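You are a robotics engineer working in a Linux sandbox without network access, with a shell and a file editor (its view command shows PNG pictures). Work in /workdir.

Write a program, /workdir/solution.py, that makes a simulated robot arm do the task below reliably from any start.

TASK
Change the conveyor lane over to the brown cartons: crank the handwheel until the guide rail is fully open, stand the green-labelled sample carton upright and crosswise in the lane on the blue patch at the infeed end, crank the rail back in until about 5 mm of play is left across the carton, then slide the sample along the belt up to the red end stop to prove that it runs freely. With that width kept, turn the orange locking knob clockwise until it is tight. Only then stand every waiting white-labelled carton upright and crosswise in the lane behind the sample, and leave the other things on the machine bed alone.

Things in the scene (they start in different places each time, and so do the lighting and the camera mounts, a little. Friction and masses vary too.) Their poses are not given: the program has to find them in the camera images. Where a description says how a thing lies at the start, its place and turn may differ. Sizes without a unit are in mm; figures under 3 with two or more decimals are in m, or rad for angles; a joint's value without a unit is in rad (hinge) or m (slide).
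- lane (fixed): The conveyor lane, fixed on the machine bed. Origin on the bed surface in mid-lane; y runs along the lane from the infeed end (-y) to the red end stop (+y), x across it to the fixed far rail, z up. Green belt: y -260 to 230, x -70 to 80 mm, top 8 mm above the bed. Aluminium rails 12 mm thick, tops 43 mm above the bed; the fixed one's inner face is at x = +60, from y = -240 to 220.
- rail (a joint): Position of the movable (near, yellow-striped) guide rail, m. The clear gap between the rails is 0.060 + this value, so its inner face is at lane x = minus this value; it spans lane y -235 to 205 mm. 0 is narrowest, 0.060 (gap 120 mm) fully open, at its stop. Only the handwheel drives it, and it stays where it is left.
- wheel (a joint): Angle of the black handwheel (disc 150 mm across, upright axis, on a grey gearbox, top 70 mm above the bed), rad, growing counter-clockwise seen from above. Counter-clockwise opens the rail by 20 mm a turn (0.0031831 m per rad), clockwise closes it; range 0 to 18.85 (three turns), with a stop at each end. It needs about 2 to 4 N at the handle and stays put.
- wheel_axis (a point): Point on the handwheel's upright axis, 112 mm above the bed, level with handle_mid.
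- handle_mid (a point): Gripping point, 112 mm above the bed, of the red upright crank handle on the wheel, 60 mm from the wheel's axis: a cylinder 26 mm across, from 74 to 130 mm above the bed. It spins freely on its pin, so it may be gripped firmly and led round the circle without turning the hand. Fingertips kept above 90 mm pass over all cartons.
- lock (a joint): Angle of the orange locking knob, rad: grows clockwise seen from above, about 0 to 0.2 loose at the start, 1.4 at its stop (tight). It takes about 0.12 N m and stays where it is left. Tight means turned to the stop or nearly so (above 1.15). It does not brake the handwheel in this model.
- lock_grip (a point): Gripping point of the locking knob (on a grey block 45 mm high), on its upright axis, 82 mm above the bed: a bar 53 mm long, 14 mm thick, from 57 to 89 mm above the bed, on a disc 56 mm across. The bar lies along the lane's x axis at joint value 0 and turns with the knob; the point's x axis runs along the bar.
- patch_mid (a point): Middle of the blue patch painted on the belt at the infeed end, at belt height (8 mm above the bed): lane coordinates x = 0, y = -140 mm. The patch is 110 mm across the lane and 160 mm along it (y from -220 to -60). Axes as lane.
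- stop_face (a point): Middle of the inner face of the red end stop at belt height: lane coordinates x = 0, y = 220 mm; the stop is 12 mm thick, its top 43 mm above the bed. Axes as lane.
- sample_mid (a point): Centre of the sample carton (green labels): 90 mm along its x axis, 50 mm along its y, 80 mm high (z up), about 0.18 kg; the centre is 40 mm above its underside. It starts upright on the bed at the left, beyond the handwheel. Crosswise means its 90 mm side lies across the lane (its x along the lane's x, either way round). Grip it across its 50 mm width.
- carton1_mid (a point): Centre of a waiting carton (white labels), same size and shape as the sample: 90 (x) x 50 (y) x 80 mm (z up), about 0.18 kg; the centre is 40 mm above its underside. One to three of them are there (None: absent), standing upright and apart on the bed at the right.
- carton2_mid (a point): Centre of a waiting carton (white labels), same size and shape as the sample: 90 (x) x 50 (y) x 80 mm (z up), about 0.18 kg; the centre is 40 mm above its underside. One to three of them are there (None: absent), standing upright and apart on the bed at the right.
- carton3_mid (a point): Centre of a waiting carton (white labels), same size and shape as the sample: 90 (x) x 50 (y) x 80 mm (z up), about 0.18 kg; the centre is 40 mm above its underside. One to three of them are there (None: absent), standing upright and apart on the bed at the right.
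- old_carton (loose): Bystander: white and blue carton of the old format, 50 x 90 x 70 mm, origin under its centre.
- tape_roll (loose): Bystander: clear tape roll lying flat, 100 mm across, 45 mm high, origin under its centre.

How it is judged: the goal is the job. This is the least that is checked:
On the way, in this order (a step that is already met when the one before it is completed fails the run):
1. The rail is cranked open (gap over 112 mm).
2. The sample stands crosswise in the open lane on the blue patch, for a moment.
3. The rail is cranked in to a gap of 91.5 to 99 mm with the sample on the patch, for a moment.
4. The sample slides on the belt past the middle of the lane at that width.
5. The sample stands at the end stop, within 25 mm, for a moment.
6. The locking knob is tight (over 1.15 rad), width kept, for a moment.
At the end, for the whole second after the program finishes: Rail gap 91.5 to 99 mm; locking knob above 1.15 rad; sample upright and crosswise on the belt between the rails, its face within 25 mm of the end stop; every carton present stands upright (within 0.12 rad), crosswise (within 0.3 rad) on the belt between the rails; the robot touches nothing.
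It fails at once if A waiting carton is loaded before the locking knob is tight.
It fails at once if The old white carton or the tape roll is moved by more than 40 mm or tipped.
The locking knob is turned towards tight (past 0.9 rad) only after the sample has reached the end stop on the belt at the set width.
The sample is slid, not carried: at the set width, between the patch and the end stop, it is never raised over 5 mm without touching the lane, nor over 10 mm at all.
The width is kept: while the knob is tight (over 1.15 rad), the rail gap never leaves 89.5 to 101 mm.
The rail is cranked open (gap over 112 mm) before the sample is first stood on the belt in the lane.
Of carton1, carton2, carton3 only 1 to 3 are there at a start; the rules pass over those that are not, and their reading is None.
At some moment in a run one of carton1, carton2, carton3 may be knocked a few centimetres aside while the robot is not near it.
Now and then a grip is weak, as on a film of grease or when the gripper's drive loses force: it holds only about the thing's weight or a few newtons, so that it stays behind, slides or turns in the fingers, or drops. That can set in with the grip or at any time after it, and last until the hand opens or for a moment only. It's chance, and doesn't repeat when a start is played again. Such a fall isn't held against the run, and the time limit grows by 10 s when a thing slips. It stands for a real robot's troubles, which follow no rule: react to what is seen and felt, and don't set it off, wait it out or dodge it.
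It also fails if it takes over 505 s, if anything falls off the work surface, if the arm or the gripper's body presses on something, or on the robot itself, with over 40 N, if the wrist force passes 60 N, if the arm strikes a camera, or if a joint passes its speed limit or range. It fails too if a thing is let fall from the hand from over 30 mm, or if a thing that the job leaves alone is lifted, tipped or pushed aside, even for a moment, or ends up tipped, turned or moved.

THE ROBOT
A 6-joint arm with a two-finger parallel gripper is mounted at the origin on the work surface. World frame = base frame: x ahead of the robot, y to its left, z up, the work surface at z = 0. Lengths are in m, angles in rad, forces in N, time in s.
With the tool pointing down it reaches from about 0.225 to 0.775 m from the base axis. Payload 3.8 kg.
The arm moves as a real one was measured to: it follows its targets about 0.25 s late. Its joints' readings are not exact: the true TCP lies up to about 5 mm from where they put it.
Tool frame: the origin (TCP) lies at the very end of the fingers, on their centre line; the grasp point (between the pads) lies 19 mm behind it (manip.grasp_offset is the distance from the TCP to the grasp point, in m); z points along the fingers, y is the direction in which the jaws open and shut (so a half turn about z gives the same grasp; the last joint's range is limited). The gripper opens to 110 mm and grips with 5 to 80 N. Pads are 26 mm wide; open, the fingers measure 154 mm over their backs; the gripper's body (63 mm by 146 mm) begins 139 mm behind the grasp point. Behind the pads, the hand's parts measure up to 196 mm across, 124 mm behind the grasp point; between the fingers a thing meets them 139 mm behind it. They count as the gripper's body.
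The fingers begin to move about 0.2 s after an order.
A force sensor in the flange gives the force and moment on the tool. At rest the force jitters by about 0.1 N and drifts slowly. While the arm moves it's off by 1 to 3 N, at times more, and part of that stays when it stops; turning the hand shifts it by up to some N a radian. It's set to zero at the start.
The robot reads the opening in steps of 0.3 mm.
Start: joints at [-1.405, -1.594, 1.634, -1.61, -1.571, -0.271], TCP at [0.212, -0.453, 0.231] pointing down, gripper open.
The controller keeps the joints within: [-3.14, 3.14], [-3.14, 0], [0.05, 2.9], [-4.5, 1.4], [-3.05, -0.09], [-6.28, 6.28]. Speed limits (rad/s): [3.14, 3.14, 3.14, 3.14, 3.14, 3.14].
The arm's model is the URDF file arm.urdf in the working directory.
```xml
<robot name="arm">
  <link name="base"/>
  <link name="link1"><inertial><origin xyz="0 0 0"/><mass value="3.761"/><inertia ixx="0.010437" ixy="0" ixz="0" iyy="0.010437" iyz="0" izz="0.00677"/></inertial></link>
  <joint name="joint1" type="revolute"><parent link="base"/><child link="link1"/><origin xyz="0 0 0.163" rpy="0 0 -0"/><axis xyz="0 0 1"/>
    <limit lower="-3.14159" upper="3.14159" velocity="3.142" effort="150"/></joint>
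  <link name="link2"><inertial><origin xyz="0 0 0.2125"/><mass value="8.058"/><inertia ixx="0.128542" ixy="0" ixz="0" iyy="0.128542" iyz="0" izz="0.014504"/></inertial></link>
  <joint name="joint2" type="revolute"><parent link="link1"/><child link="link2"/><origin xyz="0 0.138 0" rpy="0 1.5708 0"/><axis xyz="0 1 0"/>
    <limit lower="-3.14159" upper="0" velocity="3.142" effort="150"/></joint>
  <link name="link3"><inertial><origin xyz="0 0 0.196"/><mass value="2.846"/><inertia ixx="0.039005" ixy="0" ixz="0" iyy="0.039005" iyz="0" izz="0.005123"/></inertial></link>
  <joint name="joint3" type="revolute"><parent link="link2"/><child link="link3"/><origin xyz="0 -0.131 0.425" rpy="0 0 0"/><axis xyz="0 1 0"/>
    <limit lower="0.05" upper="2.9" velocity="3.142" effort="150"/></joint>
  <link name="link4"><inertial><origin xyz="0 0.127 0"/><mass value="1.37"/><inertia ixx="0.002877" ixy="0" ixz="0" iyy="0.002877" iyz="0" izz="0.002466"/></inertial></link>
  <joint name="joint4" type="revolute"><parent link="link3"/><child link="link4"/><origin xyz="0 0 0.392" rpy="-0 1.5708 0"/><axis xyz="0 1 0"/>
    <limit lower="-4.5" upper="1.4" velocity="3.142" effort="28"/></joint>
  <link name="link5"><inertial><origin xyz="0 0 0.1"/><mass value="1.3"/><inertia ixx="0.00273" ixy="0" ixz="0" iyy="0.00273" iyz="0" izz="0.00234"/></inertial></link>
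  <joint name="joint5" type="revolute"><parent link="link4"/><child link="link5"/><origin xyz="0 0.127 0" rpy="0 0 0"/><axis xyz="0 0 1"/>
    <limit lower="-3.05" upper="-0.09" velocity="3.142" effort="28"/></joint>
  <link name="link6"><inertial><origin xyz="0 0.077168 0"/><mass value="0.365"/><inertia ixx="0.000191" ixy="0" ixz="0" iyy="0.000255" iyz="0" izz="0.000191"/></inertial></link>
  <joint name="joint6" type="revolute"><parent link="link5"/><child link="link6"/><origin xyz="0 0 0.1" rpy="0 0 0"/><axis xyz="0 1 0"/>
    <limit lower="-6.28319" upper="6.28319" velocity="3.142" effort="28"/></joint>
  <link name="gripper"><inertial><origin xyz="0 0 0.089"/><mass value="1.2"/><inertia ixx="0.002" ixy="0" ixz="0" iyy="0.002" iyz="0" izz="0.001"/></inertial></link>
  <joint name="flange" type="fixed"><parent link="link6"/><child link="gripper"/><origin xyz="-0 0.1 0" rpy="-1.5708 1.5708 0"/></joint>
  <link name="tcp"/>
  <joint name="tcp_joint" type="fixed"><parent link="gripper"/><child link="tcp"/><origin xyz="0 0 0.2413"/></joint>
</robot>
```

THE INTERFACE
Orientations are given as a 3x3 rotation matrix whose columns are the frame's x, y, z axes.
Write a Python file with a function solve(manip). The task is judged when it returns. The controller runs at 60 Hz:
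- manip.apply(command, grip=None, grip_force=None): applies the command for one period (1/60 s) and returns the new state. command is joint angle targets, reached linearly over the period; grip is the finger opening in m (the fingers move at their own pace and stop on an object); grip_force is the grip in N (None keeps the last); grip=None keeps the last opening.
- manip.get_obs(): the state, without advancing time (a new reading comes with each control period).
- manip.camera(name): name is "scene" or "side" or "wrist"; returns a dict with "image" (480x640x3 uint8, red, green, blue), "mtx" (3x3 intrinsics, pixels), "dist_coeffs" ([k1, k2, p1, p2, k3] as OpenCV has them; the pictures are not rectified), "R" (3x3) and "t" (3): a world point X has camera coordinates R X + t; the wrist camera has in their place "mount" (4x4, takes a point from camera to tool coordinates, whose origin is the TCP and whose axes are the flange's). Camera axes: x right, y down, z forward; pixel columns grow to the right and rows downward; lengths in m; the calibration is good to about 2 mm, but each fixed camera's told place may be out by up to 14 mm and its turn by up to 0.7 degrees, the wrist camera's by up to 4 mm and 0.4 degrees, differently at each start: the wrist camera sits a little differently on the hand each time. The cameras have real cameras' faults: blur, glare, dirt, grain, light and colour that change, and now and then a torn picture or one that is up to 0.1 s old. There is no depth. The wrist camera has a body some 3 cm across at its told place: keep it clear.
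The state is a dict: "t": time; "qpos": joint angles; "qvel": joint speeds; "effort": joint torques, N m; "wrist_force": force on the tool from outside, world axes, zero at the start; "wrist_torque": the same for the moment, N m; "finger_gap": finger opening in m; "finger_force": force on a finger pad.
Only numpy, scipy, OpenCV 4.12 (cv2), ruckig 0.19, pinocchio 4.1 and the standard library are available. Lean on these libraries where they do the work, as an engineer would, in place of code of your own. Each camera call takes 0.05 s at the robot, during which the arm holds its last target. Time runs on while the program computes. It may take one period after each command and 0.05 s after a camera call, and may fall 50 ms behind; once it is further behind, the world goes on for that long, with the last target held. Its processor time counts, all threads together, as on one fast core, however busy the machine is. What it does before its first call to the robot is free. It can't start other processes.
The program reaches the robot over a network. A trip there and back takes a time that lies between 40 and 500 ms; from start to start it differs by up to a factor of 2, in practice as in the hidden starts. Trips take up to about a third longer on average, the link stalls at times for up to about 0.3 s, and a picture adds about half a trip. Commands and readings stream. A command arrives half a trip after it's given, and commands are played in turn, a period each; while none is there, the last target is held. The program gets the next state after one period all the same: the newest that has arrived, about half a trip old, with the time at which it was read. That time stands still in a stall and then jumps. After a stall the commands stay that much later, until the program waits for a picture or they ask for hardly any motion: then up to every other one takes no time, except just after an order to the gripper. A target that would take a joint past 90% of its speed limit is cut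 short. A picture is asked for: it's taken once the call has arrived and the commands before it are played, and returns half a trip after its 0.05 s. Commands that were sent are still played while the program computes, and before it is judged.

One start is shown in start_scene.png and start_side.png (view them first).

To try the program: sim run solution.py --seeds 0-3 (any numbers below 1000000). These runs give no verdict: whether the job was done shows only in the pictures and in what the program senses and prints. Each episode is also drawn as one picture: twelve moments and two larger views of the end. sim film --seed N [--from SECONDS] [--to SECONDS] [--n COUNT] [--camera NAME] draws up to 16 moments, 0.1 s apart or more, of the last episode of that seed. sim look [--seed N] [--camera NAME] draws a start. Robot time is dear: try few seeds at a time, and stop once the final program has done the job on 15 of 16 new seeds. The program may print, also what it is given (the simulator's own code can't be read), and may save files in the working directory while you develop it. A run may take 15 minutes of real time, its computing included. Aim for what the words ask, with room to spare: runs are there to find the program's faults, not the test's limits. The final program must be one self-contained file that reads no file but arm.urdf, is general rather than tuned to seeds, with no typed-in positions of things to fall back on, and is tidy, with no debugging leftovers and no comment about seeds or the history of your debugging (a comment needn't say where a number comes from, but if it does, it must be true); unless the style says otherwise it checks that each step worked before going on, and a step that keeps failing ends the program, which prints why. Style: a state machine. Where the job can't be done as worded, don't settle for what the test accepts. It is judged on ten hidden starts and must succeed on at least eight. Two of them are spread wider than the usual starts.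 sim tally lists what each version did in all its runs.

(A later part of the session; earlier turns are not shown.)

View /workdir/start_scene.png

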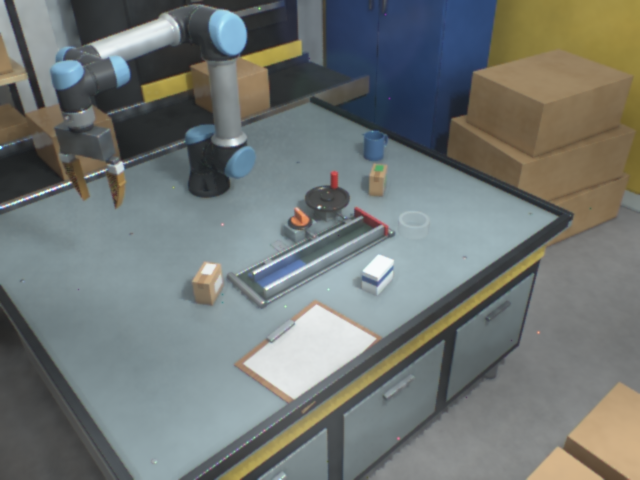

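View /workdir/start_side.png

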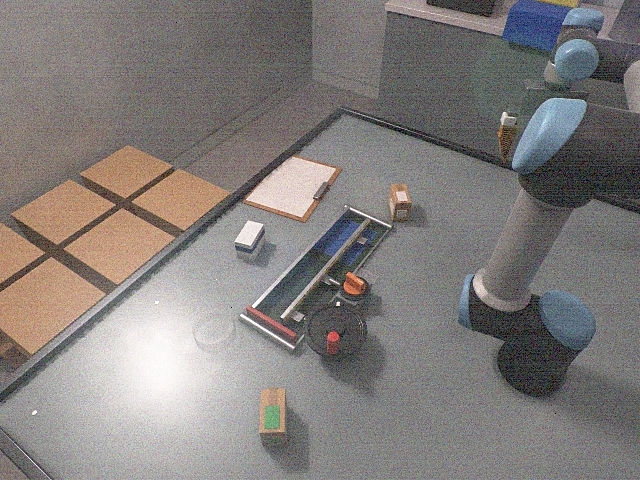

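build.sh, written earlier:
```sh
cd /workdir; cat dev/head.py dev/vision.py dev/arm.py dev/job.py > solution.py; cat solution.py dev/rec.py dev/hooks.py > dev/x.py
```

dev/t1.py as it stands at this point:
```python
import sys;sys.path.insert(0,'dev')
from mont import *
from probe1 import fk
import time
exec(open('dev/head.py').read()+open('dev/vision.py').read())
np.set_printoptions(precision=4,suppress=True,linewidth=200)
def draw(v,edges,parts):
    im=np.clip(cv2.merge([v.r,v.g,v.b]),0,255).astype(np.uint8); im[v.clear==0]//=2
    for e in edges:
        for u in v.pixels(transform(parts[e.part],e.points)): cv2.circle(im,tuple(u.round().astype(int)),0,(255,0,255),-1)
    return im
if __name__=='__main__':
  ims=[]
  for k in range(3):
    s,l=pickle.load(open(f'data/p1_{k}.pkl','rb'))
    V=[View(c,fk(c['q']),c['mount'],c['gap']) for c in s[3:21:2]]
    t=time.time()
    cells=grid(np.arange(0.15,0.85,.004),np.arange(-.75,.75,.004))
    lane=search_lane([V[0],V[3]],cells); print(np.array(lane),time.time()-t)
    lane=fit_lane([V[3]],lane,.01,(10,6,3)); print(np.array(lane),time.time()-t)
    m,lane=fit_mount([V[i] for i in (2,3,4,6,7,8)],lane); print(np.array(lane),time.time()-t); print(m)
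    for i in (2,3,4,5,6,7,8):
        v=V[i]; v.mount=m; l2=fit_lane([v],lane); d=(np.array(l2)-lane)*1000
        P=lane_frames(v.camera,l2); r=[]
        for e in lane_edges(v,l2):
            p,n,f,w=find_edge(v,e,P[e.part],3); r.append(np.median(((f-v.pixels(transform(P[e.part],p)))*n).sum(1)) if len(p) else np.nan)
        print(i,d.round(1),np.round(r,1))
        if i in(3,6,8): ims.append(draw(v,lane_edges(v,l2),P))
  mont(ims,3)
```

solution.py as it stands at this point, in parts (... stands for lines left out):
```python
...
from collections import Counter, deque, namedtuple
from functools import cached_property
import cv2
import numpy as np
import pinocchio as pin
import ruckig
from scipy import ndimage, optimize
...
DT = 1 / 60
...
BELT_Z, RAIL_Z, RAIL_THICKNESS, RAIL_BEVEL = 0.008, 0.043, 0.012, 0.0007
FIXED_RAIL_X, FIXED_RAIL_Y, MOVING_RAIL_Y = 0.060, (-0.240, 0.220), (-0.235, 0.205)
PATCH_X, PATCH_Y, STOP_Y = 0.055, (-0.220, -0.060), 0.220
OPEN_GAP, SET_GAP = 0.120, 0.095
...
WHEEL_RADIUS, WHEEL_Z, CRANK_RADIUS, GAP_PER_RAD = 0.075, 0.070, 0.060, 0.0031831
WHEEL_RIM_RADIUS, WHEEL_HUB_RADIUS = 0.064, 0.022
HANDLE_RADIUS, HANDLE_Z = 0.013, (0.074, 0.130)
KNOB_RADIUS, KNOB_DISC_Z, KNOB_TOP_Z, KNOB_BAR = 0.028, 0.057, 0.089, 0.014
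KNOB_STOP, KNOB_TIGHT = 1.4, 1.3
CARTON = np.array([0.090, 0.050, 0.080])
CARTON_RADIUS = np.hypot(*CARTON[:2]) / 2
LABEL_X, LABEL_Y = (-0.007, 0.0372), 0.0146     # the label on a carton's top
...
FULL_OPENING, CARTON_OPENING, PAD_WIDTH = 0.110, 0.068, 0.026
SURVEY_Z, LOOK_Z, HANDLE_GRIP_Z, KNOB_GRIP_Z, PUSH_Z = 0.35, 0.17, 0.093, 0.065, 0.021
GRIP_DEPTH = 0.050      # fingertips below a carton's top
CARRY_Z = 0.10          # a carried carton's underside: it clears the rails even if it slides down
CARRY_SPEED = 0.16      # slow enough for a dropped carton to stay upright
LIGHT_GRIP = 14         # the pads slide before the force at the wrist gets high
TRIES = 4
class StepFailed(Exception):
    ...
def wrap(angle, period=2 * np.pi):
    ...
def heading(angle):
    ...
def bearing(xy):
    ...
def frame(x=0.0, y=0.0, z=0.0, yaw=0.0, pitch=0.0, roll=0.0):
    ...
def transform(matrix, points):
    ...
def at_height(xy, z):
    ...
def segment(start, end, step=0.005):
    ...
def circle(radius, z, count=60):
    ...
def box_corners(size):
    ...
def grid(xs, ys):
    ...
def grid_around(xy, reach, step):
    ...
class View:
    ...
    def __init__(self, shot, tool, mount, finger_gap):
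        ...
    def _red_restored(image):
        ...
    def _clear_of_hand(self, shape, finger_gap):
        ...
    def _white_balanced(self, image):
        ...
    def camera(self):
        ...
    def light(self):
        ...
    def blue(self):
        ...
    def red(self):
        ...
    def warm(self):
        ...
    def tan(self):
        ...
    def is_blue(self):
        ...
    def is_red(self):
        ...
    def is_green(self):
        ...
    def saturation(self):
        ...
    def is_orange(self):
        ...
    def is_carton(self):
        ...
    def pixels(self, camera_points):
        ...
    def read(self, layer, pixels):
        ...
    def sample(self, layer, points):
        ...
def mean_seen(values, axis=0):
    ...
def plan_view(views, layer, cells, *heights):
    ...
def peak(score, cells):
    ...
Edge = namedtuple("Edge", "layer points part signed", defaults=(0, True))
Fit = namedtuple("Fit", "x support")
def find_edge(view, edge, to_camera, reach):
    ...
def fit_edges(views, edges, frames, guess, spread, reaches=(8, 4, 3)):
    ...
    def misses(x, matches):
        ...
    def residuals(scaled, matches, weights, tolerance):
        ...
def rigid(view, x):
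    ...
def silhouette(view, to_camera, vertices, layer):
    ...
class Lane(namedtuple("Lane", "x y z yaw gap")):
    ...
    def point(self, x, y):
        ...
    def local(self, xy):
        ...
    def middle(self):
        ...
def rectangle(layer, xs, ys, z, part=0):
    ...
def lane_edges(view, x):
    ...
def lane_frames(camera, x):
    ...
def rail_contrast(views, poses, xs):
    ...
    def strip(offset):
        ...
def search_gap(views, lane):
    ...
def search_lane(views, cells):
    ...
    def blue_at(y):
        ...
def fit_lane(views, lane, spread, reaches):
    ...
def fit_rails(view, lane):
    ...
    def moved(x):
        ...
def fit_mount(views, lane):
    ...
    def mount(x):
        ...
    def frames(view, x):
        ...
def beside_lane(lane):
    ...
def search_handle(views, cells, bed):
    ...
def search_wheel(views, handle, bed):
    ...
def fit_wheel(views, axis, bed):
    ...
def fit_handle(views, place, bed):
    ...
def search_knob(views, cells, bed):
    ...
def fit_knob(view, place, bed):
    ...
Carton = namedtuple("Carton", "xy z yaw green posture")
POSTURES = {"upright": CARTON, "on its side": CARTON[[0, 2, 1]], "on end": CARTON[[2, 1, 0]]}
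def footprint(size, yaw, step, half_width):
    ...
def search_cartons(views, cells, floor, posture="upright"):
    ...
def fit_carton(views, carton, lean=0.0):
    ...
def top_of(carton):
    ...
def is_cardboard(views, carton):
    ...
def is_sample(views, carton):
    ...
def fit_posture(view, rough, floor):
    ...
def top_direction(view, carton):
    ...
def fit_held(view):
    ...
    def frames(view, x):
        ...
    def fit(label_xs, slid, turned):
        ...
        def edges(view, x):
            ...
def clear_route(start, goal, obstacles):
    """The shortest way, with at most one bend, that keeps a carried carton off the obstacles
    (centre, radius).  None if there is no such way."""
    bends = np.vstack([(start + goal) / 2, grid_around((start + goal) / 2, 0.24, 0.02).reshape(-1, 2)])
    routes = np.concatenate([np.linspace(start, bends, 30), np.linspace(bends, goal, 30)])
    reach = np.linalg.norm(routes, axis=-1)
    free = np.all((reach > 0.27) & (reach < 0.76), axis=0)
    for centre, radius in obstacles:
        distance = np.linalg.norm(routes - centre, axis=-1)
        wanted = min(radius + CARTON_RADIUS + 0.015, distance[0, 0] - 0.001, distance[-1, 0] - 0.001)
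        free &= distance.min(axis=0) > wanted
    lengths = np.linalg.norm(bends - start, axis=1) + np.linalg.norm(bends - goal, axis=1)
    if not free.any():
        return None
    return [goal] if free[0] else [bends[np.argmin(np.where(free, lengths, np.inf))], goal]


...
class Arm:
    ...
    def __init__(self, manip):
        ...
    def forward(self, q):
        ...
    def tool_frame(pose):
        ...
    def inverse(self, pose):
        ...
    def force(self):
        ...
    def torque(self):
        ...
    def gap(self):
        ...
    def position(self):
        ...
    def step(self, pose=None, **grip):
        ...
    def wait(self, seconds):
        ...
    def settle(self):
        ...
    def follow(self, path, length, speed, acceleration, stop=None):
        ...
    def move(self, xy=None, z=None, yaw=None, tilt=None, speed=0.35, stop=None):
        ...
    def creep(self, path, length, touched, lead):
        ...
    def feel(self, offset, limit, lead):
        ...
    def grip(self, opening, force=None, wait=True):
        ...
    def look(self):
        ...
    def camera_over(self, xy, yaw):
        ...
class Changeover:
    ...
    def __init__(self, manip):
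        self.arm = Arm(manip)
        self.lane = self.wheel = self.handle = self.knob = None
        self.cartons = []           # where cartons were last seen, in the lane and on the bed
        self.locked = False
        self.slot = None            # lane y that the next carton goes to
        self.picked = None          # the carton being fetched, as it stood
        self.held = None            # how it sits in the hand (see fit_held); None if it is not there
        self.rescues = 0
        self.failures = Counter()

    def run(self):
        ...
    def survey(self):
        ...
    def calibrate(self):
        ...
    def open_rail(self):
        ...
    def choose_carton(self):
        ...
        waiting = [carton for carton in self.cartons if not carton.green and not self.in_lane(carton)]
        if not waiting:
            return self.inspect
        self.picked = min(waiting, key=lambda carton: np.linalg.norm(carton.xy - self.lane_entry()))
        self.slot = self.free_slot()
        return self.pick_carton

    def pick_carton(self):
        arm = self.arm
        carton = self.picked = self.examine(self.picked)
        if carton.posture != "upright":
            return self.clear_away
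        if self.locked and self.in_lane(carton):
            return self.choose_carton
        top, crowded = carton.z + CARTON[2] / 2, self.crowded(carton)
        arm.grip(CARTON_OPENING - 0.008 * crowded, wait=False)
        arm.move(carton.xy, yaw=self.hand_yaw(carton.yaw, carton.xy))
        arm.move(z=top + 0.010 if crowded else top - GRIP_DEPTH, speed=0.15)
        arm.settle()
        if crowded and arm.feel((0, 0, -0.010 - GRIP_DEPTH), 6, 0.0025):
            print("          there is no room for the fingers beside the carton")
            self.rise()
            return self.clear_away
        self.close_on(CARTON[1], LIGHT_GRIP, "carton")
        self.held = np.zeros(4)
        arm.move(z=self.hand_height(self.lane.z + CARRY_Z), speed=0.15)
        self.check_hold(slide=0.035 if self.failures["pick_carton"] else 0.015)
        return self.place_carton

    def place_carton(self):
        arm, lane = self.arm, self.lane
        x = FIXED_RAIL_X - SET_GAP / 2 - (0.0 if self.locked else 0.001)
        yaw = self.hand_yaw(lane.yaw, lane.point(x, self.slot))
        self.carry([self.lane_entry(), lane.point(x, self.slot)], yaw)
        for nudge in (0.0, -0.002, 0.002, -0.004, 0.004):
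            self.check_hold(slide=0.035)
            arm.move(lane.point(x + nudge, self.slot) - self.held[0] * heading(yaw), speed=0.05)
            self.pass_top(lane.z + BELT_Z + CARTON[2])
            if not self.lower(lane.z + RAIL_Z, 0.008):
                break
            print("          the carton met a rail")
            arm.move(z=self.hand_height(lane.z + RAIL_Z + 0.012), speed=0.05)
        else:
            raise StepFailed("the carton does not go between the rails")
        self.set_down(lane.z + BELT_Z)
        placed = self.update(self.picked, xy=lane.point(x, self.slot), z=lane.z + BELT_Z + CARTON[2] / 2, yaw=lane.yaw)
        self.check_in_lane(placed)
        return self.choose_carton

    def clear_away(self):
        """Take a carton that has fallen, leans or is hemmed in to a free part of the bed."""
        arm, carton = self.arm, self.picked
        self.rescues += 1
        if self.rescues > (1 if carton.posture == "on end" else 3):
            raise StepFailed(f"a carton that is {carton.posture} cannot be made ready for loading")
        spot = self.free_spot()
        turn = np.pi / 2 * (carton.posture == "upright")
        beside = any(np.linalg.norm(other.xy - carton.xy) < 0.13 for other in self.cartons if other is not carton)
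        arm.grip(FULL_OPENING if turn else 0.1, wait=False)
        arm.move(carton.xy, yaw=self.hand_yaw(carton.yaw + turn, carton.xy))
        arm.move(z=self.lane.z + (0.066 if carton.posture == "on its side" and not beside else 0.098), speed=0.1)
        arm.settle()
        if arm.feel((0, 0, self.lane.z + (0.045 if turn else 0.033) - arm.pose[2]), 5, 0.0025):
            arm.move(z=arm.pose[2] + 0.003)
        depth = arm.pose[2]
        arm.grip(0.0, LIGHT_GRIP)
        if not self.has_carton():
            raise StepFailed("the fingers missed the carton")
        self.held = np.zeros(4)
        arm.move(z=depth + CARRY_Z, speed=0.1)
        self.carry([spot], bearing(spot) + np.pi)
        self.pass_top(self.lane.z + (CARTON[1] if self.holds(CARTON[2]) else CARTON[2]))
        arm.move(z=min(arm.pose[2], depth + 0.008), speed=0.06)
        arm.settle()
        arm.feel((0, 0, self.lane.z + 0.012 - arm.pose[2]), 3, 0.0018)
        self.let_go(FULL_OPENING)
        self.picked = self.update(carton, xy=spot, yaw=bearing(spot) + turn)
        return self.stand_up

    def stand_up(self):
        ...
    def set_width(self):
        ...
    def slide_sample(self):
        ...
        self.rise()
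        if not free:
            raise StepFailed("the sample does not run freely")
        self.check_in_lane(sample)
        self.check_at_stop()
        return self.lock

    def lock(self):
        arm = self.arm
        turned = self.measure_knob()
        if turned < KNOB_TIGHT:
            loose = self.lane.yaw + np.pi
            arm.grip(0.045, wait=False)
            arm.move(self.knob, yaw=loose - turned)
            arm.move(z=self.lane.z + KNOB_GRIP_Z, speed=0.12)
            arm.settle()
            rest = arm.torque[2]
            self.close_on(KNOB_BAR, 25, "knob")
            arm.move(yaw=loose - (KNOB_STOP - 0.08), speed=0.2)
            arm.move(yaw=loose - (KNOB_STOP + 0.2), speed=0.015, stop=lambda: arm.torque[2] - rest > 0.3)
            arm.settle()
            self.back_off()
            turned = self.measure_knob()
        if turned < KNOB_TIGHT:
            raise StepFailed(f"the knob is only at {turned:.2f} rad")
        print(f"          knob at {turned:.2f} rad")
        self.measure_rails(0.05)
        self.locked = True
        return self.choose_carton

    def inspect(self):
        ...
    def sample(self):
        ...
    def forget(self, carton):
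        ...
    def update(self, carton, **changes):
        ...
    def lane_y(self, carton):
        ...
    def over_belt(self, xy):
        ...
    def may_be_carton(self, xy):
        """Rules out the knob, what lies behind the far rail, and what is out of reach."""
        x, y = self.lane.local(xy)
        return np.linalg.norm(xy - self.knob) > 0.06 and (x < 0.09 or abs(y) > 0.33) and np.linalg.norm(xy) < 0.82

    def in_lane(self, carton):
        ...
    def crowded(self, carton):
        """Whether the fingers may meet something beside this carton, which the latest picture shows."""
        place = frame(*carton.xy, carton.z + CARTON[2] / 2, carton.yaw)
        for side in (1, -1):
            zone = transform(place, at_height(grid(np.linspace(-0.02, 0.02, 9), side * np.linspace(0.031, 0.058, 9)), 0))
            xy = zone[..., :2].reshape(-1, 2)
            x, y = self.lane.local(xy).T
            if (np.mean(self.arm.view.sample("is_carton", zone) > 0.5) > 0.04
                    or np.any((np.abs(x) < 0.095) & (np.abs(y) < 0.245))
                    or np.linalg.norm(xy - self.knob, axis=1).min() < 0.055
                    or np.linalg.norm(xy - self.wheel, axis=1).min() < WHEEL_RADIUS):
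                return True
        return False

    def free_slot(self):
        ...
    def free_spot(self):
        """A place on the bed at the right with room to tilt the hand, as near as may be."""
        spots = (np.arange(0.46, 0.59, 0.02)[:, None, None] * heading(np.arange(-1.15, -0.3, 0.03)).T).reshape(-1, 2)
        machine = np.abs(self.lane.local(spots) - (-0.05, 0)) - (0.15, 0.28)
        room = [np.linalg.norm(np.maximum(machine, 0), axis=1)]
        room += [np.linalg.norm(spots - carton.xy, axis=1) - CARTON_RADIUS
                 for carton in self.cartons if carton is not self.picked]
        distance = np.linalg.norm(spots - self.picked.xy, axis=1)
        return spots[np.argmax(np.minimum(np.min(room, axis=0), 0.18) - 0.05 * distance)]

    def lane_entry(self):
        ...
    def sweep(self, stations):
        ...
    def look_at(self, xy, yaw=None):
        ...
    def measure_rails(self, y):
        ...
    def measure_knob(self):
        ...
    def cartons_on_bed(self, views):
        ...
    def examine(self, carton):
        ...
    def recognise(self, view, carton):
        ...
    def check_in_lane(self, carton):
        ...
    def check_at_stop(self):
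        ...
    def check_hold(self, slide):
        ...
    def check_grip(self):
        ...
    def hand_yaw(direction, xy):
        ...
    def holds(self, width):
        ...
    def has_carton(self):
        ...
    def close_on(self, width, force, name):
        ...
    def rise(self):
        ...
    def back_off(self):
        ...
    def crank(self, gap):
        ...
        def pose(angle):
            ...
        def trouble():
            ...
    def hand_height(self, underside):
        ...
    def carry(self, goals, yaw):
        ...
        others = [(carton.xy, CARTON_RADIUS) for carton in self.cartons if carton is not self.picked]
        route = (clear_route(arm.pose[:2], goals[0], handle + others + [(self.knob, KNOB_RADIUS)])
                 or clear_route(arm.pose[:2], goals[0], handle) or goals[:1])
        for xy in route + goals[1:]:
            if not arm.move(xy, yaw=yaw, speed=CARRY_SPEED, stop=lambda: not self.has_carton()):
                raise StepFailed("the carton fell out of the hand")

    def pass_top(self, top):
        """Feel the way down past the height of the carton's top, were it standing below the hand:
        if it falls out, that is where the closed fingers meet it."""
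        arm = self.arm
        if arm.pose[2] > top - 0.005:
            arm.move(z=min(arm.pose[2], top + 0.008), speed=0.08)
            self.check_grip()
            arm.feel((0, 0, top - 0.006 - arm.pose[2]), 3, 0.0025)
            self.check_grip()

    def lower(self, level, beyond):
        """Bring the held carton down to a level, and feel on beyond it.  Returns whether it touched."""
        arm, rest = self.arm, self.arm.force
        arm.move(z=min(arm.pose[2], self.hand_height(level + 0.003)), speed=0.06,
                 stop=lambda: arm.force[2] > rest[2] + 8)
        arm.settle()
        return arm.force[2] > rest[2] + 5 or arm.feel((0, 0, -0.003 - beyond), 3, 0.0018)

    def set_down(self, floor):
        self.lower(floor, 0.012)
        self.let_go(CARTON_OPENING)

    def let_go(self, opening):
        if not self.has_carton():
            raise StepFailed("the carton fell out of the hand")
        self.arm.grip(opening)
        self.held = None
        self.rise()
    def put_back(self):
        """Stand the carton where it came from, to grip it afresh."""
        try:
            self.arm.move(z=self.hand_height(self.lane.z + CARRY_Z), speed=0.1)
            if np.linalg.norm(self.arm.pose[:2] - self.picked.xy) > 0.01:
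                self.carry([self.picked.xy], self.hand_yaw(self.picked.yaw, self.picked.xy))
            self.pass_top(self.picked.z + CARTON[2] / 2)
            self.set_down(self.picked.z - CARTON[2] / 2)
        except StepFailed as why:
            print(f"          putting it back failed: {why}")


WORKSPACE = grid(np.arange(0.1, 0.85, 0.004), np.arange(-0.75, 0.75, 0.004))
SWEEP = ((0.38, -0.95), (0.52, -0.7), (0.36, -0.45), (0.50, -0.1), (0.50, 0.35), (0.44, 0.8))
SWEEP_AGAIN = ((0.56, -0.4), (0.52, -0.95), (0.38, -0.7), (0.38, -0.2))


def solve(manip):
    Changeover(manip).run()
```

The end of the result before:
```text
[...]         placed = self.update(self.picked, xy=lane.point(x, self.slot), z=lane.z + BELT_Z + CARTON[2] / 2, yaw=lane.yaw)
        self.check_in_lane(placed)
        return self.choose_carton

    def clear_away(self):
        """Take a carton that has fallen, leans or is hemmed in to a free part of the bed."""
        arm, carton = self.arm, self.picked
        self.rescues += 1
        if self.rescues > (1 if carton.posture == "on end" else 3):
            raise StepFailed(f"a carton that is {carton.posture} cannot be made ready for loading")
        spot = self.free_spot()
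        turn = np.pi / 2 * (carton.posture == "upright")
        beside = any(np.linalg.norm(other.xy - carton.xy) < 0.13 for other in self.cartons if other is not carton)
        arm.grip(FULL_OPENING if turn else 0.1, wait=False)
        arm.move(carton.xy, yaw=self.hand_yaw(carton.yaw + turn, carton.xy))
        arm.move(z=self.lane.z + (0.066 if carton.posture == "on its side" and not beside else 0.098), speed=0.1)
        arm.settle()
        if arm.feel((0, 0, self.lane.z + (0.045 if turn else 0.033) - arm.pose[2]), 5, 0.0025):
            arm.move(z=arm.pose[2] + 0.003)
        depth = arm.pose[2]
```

```bash
cd /workdir; python3 - <<'E'
def sub(s,a,b):
    assert s.count(a)==1,(s.count(a),a); return s.replace(a,b)
j=open('dev/job.py').read()
a=j.index("    def place_carton"); b=j.index("    def clear_away")
j=j[:a]+'''    def place_carton(self):
        """Bring the carton in along the lane's middle line and feel it down between the rails."""
        arm, lane = self.arm, self.lane
        x, belt = FIXED_RAIL_X - SET_GAP / 2 - (0.0 if self.locked else 0.001), lane.z + BELT_Z
        place = lane.point(x, self.slot)
        yaw = self.hand_yaw(lane.yaw, place)
        self.carry([place] if self.over_belt(self.picked.xy) else [self.lane_entry(), place], yaw)
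        for nudge in (0.0, -0.002, 0.002, -0.004, 0.004):
            self.check_hold(slide=GRIP_DEPTH)
            arm.move(lane.point(x + nudge, self.slot) - self.held[0] * heading(yaw), speed=0.05)
            touched = self.pass_top(belt + CARTON[2]) or self.lower(lane.z + RAIL_Z, 0.008)
            if not touched or arm.pose[2] < self.hand_height(belt + 0.015):
                break
            print("          the carton met a rail")
            arm.move(z=self.hand_height(lane.z + RAIL_Z + 0.012), speed=0.05)
        else:
            raise StepFailed("the carton does not go between the rails")
        self.set_down(belt)
        self.check_in_lane(self.update(self.picked, xy=place, z=belt + CARTON[2] / 2, yaw=lane.yaw))
        return self.choose_carton

'''+j[b:]
a=j.index("    def pass_top"); b=j.index("    def set_down")
j=j[:a]+'''    def pass_top(self, top):
        """Feel the way down past the height of the carton's top, were it standing below the hand:
        if it falls out, that is where the closed fingers meet it.  Returns whether it touched."""
        arm = self.arm
        if arm.pose[2] < top - 0.005:
            return False
        arm.move(z=min(arm.pose[2], top + 0.008), speed=0.08)
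        self.check_grip()
        touched = arm.feel((0, 0, top - 0.006 - arm.pose[2]), 3, 0.0025)
        self.check_grip()
        return touched

    def lower(self, level, beyond):
        """Bring the held carton down to a level, and feel on beyond it.  Returns whether it touched."""
        arm, rest, lowest = self.arm, self.arm.force, self.hand_height(level - beyond)
        if arm.pose[2] < lowest + 0.001:
            return False
        arm.move(z=min(arm.pose[2], self.hand_height(level + 0.003)), speed=0.06,
                 stop=lambda: arm.force[2] > rest[2] + 8)
        arm.settle()
        return arm.force[2] > rest[2] + 5 or arm.feel((0, 0, lowest - arm.pose[2]), 3, 0.0018)

'''+j[b:]
j=sub(j,'''            self.pass_top(self.picked.z + CARTON[2] / 2)
''','''            self.pass_top(self.picked.z + CARTON[2] / 2)
''')
a=j.index("WORKSPACE = grid"); b=j.index("def solve")
j=j[:a]+j[b:]
j=sub(j,"        self.rescues = 0\n","        self.rescues = 0            # how often a carton had to be cleared away\n")
j=sub(j,"        self.failures = Counter()\n","        self.failures = Counter()   # failures in a row, by state\n")
j=sub(j,'''    def lock(self):
''','''    def lock(self):
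        """Turn the knob until the torque shows its stop, and confirm its angle in a picture."""
''')
j=sub(j,'''    def pick_carton(self):
''','''    def pick_carton(self):
        """Grip the chosen carton across its width and lift it."""
''')
j=sub(j,'''        top, crowded = carton.z + CARTON[2] / 2, self.crowded(carton)
''','''        top, crowded = carton.z + CARTON[2] / 2, self.crowded(carton)
''')
j=sub(j,'''        turn = np.pi / 2 * (carton.posture == "upright")
''','''        turn = np.pi / 2 if carton.posture == "upright" else 0.0     # a hemmed-in one is taken by its ends
''')
j=sub(j,"CARTON_OPENING - 0.008 * crowded","CARTON[1] + 0.010 if crowded else CARTON_OPENING")
j=sub(j,'''            zone = transform(place, at_height(grid(np.linspace(-0.02, 0.02, 9), side * np.linspace(0.031, 0.058, 9)), 0))
''','''            zone = grid(np.linspace(-0.02, 0.02, 9), side * np.linspace(0.031, 0.058, 9))
            zone = transform(place, at_height(zone, 0))
''')
j=sub(j,'''        spots = (np.arange(0.46, 0.59, 0.02)[:, None, None] * heading(np.arange(-1.15, -0.3, 0.03)).T).reshape(-1, 2)
''','''        spots = np.vstack([radius * heading(np.arange(-1.15, -0.3, 0.03)).T for radius in np.arange(0.46, 0.59, 0.02)])
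''')
open('dev/job.py','w').write(j)
s=open('dev/vision.py').read()
s=sub(s,"(reach < 0.76)","(reach < REACH)")
open('dev/vision.py','w').write(s)
j=open('dev/job.py').read(); j=sub(j,"np.linalg.norm(xy) < 0.82","np.linalg.norm(xy) < REACH"); open('dev/job.py','w').write(j)
h=open('dev/head.py').read()
h=sub(h,"TRIES = 4\n",'''REACH = 0.82

# Places (radius, bearing) from which the arm's whole working area is looked over, and its right side again.
SWEEP = ((0.38, -0.95), (0.52, -0.7), (0.36, -0.45), (0.50, -0.1), (0.50, 0.35), (0.44, 0.8))
SWEEP_AGAIN = ((0.56, -0.4), (0.52, -0.95), (0.38, -0.7), (0.38, -0.2))

TRIES = 4               # failures in a row of one state that end the program
''')
h=h.rstrip("\n")+"\n\n\nWORKSPACE = grid(np.arange(0.1, 0.85, 0.004), np.arange(-0.75, 0.75, 0.004))\n\n\n"
open('dev/head.py','w').write(h)
E
sh dev/build.sh; awk 'length>120{print FILENAME":"FNR": "length}' solution.py; wc -l solution.py; sim run solution.py --seeds 100-107 > log5.txt; grep -E "^seed|peaks|fail|Stop|gap |knob at|met a|no room|changed|clear_away|Error" log5.txt | cut -c1-170
```

```text
1362 solution.py
seed 100: ran (47.63 s, 1.49 s of it while the program computed)
  peaks (forces smoothed over 0.04 s; joint_speed as a share of its limit): {'wrist_N': 1.18, 'joint_speed': 0.44}
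              open_rail failed: the handwheel does not fit the picture (support 0.31)
              open_rail failed: the handwheel does not fit the picture (support 0.32)
              open_rail failed: the handwheel does not fit the picture (support 0.28)
              open_rail failed: the handwheel does not fit the picture (support 0.28)
    Stopped: open_rail failed 4 times in a row, last because the handwheel does not fit the picture (support 0.28).
seed 101: ran (314.16 s, 4.76 s of it while the program computed)
  peaks (forces smoothed over 0.04 s; joint_speed as a share of its limit): {'wrist_N': 22.56, 'joint_speed': 0.6}
              knob at 1.40 rad
              gap 95.9 mm, cartons at lane y 196, 81, -34, -149 mm
    The lane is changed over.
seed 102: ran (233.67 s, 3.41 s of it while the program computed)
  peaks (forces smoothed over 0.04 s; joint_speed as a share of its limit): {'wrist_N': 18.45, 'joint_speed': 0.57}
              knob at 1.38 rad
              gap 94.9 mm, cartons at lane y 196, 81 mm
    The lane is changed over.
seed 103: ran (49.62 s, 1.56 s of it while the program computed)
  peaks (forces smoothed over 0.04 s; joint_speed as a share of its limit): {'wrist_N': 1.17, 'joint_speed': 0.44}
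              open_rail failed: the handwheel does not fit the picture (support 0.23)
              open_rail failed: the handwheel does not fit the picture (support 0.22)
              open_rail failed: the handwheel does not fit the picture (support 0.21)
              open_rail failed: the handwheel does not fit the picture (support 0.27)
    Stopped: open_rail failed 4 times in a row, last because the handwheel does not fit the picture (support 0.27).
seed 104: ran (244.3 s, 3.92 s of it while the program computed)
  peaks (forces smoothed over 0.04 s; joint_speed as a share of its limit): {'wrist_N': 17.05, 'joint_speed': 0.59}
              knob at 1.40 rad
              pick_carton failed: the carton fell out of the hand
              gap 95.3 mm, cartons at lane y 196, 80 mm
    The lane is changed over.
seed 105: ran (220.74 s, 3.56 s of it while the program computed)
  peaks (forces smoothed over 0.04 s; joint_speed as a share of its limit): {'wrist_N': 17.1, 'joint_speed': 0.58}
              knob at 1.41 rad
              gap 96.1 mm, cartons at lane y 195, 80 mm
    The lane is changed over.
seed 106: ran (52.08 s, 1.52 s of it while the program computed)
  peaks (forces smoothed over 0.04 s; joint_speed as a share of its limit): {'wrist_N': 1.57, 'joint_speed': 0.44}
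              open_rail failed: the handwheel does not fit the picture (support 0.30)
              open_rail failed: the handwheel does not fit the picture (support 0.34)
              open_rail failed: the handwheel does not fit the picture (support 0.26)
              open_rail failed: the handwheel does not fit the picture (support 0.28)
    Stopped: open_rail failed 4 times in a row, last because the handwheel does not fit the picture (support 0.28).
seed 107: ran (363.58 s, 5.53 s of it while the program computed)
  peaks (forces smoothed over 0.04 s; joint_speed as a share of its limit): {'wrist_N': 19.32, 'joint_speed': 0.59}
              knob at 1.40 rad
              pick_carton failed: the carton slipped in the hand
              gap 95.7 mm, cartons at lane y 195, 80, -39, -155 mm
    The lane is changed over.
seed 100 drawn, picture: /workdir/pics/film_38_100.png
seed 101 drawn, picture: /workdir/pics/film_38_101.png
seed 102 drawn, picture: /workdir/pics/film_38_102.png
seed 103 drawn, picture: /workdir/pics/film_38_103.png
seed 104 drawn, picture: /workdir/pics/film_38_104.png
seed 105 drawn, picture: /workdir/pics/film_38_105.png
seed 106 drawn, picture: /workdir/pics/film_38_106.png
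seed 107 drawn, picture: /workdir/pics/film_38_107.png
```

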